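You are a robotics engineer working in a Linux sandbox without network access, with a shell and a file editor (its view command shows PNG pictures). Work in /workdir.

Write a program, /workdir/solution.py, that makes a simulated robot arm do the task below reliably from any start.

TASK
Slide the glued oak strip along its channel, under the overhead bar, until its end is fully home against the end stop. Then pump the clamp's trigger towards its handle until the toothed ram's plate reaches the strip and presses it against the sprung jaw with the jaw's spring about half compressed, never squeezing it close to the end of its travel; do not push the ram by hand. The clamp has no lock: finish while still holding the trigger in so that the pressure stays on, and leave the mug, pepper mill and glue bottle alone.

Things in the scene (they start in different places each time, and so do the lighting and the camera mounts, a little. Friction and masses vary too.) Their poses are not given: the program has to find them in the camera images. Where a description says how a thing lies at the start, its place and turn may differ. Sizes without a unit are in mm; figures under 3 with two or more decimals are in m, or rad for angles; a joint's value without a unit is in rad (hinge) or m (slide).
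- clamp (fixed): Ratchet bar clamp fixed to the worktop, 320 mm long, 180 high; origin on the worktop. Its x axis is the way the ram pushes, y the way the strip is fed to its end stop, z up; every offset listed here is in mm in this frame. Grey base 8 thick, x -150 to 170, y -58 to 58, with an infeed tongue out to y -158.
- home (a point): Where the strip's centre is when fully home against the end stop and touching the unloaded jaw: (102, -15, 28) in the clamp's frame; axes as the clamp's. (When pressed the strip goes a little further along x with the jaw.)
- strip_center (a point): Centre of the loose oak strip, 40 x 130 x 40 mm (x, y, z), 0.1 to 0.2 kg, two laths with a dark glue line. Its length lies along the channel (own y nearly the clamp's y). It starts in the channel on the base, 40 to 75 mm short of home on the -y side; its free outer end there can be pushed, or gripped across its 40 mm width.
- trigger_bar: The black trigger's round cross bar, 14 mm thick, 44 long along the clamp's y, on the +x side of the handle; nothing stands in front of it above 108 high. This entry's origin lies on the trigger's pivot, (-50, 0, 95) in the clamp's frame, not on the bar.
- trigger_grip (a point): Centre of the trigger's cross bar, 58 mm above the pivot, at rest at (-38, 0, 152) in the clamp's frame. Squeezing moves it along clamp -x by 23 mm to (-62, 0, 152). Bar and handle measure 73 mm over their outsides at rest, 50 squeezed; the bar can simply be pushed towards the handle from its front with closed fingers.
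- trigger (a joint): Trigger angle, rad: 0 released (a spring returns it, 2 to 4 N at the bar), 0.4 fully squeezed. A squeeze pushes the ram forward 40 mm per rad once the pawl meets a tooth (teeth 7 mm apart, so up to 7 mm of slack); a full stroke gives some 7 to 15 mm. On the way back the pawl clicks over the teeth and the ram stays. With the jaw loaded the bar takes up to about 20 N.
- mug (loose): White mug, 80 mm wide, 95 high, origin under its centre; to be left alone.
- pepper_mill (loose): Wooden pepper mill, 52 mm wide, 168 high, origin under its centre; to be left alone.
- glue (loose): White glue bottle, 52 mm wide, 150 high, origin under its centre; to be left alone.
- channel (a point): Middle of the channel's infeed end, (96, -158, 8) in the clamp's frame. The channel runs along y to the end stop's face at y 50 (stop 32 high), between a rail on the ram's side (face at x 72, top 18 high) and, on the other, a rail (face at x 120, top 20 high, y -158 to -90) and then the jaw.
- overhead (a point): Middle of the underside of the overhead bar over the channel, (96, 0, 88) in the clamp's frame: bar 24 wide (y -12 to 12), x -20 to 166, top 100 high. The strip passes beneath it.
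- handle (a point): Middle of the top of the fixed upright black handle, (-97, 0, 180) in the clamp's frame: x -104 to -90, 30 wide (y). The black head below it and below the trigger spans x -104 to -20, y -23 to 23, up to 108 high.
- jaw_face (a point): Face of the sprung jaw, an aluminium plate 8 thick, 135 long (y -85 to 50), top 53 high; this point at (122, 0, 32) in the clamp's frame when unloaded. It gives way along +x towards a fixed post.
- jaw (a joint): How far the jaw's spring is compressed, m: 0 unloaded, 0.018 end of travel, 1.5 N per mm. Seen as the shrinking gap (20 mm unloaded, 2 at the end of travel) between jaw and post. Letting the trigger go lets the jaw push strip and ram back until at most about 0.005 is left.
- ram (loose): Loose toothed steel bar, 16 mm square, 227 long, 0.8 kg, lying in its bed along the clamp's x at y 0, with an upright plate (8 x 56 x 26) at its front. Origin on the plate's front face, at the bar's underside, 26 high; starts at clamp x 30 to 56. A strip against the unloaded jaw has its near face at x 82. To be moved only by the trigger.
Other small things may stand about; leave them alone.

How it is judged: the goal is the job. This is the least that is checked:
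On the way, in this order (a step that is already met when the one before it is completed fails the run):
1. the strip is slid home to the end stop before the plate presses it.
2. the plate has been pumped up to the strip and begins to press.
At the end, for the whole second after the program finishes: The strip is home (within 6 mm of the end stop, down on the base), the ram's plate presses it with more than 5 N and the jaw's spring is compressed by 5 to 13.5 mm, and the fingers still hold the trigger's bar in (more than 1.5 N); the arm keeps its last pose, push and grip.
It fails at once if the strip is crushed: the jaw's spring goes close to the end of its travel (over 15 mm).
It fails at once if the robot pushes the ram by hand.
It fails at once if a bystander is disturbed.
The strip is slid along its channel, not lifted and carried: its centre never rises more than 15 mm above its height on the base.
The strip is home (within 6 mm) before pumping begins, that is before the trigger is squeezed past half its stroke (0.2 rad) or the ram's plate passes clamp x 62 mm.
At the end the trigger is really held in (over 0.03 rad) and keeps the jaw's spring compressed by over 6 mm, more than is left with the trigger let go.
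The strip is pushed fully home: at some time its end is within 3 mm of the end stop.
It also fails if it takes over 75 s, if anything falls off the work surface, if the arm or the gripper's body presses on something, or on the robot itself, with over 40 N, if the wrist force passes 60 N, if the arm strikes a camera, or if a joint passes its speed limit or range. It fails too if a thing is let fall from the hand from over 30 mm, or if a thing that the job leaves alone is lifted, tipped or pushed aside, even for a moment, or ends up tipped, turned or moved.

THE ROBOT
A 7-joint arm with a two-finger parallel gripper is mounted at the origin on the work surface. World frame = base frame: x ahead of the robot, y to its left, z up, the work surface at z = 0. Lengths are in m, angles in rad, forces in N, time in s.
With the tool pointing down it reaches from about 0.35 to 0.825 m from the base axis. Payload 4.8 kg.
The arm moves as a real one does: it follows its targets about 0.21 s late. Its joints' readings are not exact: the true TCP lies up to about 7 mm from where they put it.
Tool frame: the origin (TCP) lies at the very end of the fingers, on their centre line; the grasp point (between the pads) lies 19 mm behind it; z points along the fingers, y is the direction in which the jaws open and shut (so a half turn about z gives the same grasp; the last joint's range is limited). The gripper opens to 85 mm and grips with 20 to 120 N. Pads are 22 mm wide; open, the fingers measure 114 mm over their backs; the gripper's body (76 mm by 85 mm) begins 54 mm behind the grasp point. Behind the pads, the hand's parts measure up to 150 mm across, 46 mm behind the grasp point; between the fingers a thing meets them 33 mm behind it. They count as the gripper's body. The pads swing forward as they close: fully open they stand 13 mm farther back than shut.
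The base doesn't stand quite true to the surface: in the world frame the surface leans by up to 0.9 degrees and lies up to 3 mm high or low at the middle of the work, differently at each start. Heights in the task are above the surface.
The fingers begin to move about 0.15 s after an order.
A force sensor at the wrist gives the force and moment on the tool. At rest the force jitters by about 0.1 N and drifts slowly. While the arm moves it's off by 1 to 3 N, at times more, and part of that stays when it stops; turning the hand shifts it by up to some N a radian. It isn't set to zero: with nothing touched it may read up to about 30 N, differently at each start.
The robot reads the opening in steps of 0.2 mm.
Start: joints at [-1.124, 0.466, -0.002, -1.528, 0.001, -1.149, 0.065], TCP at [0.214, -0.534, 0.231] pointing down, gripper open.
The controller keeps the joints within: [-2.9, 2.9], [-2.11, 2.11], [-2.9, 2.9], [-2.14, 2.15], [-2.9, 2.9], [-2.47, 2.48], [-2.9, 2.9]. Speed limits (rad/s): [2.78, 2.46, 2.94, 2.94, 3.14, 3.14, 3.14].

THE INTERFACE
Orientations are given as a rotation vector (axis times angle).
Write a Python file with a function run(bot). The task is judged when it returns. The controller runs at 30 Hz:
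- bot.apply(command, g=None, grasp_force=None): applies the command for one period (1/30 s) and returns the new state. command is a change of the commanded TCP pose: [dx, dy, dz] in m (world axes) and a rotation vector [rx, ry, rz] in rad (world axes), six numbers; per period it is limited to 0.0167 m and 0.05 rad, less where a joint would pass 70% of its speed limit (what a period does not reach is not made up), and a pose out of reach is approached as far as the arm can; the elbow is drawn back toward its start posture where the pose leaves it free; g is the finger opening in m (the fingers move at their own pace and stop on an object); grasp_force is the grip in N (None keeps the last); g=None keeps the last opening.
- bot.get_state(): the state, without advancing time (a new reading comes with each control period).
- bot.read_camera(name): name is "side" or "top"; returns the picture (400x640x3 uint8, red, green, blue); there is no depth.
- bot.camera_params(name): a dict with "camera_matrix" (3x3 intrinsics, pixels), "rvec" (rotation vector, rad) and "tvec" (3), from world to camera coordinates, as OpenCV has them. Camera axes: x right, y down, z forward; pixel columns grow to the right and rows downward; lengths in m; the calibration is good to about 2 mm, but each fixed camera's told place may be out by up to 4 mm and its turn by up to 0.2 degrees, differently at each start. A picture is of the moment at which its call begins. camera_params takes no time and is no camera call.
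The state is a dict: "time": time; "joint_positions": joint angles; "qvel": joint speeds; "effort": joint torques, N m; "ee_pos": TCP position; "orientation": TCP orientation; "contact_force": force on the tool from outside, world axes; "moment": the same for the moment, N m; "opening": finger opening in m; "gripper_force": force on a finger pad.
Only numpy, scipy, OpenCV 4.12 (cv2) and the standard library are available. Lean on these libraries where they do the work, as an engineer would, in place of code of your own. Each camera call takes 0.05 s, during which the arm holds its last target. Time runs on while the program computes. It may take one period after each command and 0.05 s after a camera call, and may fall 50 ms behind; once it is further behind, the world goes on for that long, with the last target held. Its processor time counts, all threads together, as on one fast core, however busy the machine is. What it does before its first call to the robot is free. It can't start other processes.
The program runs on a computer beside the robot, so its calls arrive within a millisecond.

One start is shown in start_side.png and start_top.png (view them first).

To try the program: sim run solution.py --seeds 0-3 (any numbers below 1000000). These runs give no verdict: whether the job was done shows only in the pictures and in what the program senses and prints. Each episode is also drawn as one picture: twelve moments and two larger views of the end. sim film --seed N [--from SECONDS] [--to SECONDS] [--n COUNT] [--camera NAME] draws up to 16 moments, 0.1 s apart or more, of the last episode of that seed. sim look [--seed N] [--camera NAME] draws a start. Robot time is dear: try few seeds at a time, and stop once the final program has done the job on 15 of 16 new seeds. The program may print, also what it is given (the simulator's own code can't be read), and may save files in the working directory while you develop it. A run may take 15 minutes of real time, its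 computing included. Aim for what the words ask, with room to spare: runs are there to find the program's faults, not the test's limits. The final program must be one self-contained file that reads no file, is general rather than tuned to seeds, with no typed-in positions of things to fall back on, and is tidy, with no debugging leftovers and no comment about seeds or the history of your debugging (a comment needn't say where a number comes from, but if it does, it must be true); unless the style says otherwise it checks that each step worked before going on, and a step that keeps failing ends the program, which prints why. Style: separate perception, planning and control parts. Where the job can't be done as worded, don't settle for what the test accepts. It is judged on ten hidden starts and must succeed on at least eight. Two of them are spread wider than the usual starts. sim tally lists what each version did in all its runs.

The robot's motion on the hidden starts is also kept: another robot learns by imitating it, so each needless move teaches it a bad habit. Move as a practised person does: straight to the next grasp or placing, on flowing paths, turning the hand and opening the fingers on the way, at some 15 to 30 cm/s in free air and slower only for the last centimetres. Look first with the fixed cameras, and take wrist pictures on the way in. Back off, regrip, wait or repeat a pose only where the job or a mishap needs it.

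View /workdir/start_side.png

View /workdir/start_top.png

```bash
cd /workdir; ls -la; sim --help; sim run --help; sim look --help; sim film --help; nproc; python3 -c "import cv2,scipy,numpy;print(cv2.__version__,scipy.__version__,numpy.__version__)"
```

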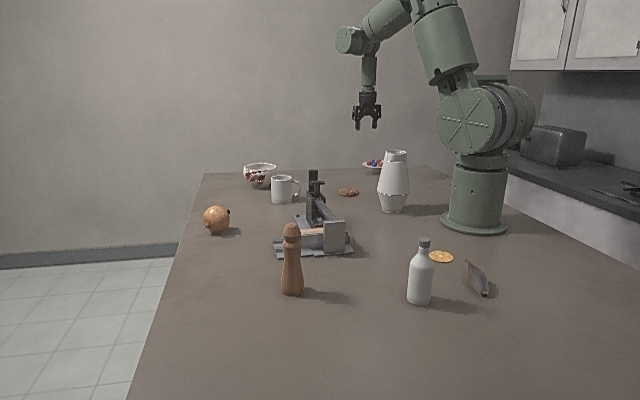

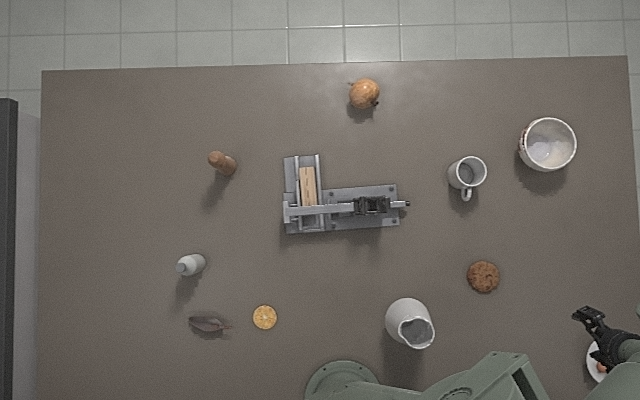

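```text
total 688
drwxr-xr-x  3 agent agent   4096 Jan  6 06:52 .
drwxr-xr-x 23 root  root    4096 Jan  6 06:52 ..
drwxr-xr-x  2 agent agent   4096 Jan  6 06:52 pics
-rw-r--r--  1 agent agent 334810 Jan  1  1970 start_side.png
-rw-r--r--  1 agent agent 355130 Jan  1  1970 start_top.png
usage: sim [-h] {run,look,film,tally} ...

positional arguments:
  {run,look,film,tally}

options:
  -h, --help            show this help message and exit
usage: sim run [-h] [--seeds SEEDS] [--film] program

positional arguments:
  program

options:
  -h, --help     show this help message and exit
  --seeds SEEDS
  --film
usage: sim look [-h] [--seed SEED] [--camera CAMERA]

options:
  -h, --help       show this help message and exit
  --seed SEED
  --camera CAMERA
usage: sim film [-h] [--seed SEED] [--from START] [--to STOP] [--n N]
                [--camera CAMERA]

options:
  -h, --help       show this help message and exit
  --seed SEED
  --from START
  --to STOP
  --n N
  --camera CAMERA
4
4.12.0 1.16.1 2.3.5
```

```bash
cd /workdir; mkdir -p data; cat > cap.py <<'E'
import numpy as np, cv2, pickle, os, glob, time
def run(bot):
    d={}
    for n in ("side","top"):
        d[n]=[bot.read_camera(n) for _ in range(2)]; d[n+'_p']=bot.camera_params(n)
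    d['s']=bot.get_state()
    k=len(glob.glob('/workdir/data/*.pkl'))
    print(os.getcwd(), d['side_p'],d['top_p'],d['s'])
    pickle.dump(d,open('data/c%d.pkl'%time.time_ns(),'wb'))
E
time sim run cap.py --seeds 0-3; ls data pics; sim tally
```

```text
seed 0: ran (1.5 s)
  peaks (forces smoothed over 0.04 s; joint_speed as a share of its limit): {'wrist_N': 0.04, 'joint_speed': 0.0}
  printed:
    /workdir {'camera_matrix': array([[388.51889546,   0.        , 321.55571174],
           [  0.        , 388.51889546, 203.2268749 ],
           [  0.        ,   0.        ,   1.        ]]), 'rvec': array([ 0.20782984,  2.44828741, -1.75321854]), 'tvec': array([0.53871934, 0.09241309, 1.30582616])} {'camera_matrix': array([[451.7940372 ,   0.        , 321.99441818],
           [  0.        , 451.7940372 , 197.65399647],
           [  0.        ,   0.        ,   1.        ]]), 'rvec': array([ 2.17605363, -2.18946793,  0.07053374]), 'tvec': array([0.02283448, 0.5580773 , 1.22897757])} {'time': 0.2, 'joint_positions': array([-1.12356330e+00,  4.66215192e-01, -1.52967737e-03, -1.52819076e+00,
            8.80865731e-04, -1.14870095e+00,  6.46196545e-02]), 'qvel': array([-2.08412676e-04,  5.63062999e-04,  3.10055063e-05,  1.60446052e-03,
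           -3.15902151e-04,  9.08145184e-04,  9.88987368e-05]), 'effort': array([-4.04818466e-01, -1.00793103e+02, -4.59011142e+00,  2.74473547e+01,
           -1.23426317e+00,  5.55407529e-02,  3.53384028e-03]), 'ee_pos': array([ 0.21360888, -0.53332801,  0.23059597]), 'orientation': array([-2.60109966e+00,  1.76024018e+00,  1.95881370e-03]), 'contact_force': array([  3.36212149,   6.767407  , -11.46586138]), 'moment': array([ 0.21875698, -0.01003471,  0.06649764]), 'gripper_force': 0.0, 'opening': 0.08541}
seed 1: ran (1.5 s)
  peaks (forces smoothed over 0.04 s; joint_speed as a share of its limit): {'wrist_N': 0.02, 'joint_speed': 0.0}
  printed:
    /workdir {'camera_matrix': array([[388.51889546,   0.        , 321.55571174],
           [  0.        , 388.51889546, 203.2268749 ],
           [  0.        ,   0.        ,   1.        ]]), 'rvec': array([ 0.25623987,  2.4534828 , -1.76384928]), 'tvec': array([0.53426641, 0.06802292, 1.32781408])} {'camera_matrix': array([[451.7940372 ,   0.        , 321.99441818],
           [  0.        , 451.7940372 , 197.65399647],
           [  0.        ,   0.        ,   1.        ]]), 'rvec': array([ 2.16497347, -2.20918636,  0.07522648]), 'tvec': array([0.04327503, 0.55648058, 1.25132477])} {'time': 0.2, 'joint_positions': array([-1.12361703e+00,  4.66246835e-01, -1.51789041e-03, -1.52819135e+00,
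            8.38504364e-04, -1.14870256e+00,  6.45951332e-02]), 'qvel': array([ 2.12673101e-04, -5.77097655e-04,  2.24448067e-04,  4.98104181e-04,
            5.44205767e-04,  4.12569216e-04,  7.27396404e-05]), 'effort': array([ 7.65422377e-01, -7.36020338e+01, -4.14937401e+00,  2.74097627e+01,
           -1.18894384e+00,  3.47679731e-02,  1.03234486e-02]), 'ee_pos': array([ 0.21357264, -0.53334097,  0.23057929]), 'orientation': array([-2.60110812e+00,  1.76024836e+00,  2.03114423e-03]), 'contact_force': array([ 0.98028567, -6.47506246, -3.05559211]), 'moment': array([ 0.01577312, -0.00626324,  0.01275103]), 'gripper_force': 0.0, 'opening': 0.08541}
seed 2: ran (1.5 s)
  peaks (forces smoothed over 0.04 s; joint_speed as a share of its limit): {'wrist_N': 0.03, 'joint_speed': 0.0}
  printed:
    /workdir {'camera_matrix': array([[388.51889546,   0.        , 321.55571174],
           [  0.        , 388.51889546, 203.2268749 ],
           [  0.        ,   0.        ,   1.        ]]), 'rvec': array([ 0.20812689,  2.48999098, -1.73252645]), 'tvec': array([0.5536108 , 0.07808668, 1.32392858])} {'camera_matrix': array([[451.7940372 ,   0.        , 321.99441818],
           [  0.        , 451.7940372 , 197.65399647],
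           [  0.        ,   0.        ,   1.        ]]), 'rvec': array([ 2.20602761, -2.172119  ,  0.10182651]), 'tvec': array([0.00991502, 0.56010535, 1.248466  ])} {'time': 0.2, 'joint_positions': array([-1.12356919e+00,  4.66202648e-01, -1.52399119e-03, -1.52821348e+00,
            8.75321023e-04, -1.14869755e+00,  6.46029606e-02]), 'qvel': array([ 1.07613584e-03,  2.45582696e-04, -6.14708942e-04, -4.15235802e-05,
            8.48508087e-04,  3.04077250e-04, -7.63480711e-05]), 'effort': array([-6.87182354e-01, -7.33207778e+01, -4.70656956e+00,  2.74535429e+01,
           -1.24645185e+00,  5.08951462e-02, -8.55539243e-03]), 'ee_pos': array([ 0.21360331, -0.53332106,  0.23059481]), 'orientation': array([-2.60111455e+00,  1.76021586e+00,  1.96995346e-03]), 'contact_force': array([-0.33427591, -2.5759317 , -9.90123908]), 'moment': array([ 0.06502045, -0.14555709,  0.04212501]), 'gripper_force': 0.0, 'opening': 0.08541}
seed 3: ran (1.5 s)
  peaks (forces smoothed over 0.04 s; joint_speed as a share of its limit): {'wrist_N': 0.03, 'joint_speed': 0.0}
  printed:
    /workdir {'camera_matrix': array([[388.51889546,   0.        , 321.55571174],
           [  0.        , 388.51889546, 203.2268749 ],
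           [  0.        ,   0.        ,   1.        ]]), 'rvec': array([ 0.22592665,  2.44198863, -1.79495002]), 'tvec': array([0.52347635, 0.09747062, 1.31346271])} {'camera_matrix': array([[451.7940372 ,   0.        , 321.99441818],
           [  0.        , 451.7940372 , 197.65399647],
           [  0.        ,   0.        ,   1.        ]]), 'rvec': array([ 2.20847358, -2.15805316,  0.05012165]), 'tvec': array([0.03556408, 0.53665301, 1.25559433])} {'time': 0.2, 'joint_positions': array([-1.12358457e+00,  4.66244173e-01, -1.52760470e-03, -1.52820999e+00,
            8.66370246e-04, -1.14870778e+00,  6.45882025e-02]), 'qvel': array([ 0.00066345,  0.00062197,  0.00013517, -0.00112184,  0.00083845,
            0.0012391 ,  0.00063906]), 'effort': array([-1.05550128e+00, -7.41735305e+01, -5.04557339e+00,  2.72787558e+01,
           -1.25838493e+00, -6.43376899e-03, -5.17593512e-03]), 'ee_pos': array([ 0.21358757, -0.53332022,  0.23057304]), 'orientation': array([-2.60110116e+00,  1.76020713e+00,  2.04313478e-03]), 'contact_force': array([ 3.21877167, -0.12837843,  0.30933868]), 'moment': array([-0.00154332, -0.03178908,  0.03209397]), 'gripper_force': 0.0, 'opening': 0.08541}
4 run
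data:
c1799218389714306156.pkl
c1799218389714457643.pkl
c1799218389960798672.pkl
c1799218390325539832.pkl

pics:
version 1, cap.py: 4 runs, on seeds 0-3; peak wrist force 0 N, highest fall 0 mm, largest shift of a thing to be left alone 0 mm
The program as it stands hasn't run.

real	0m16.772s
user	0m0.067s
sys	0m0.032s
```

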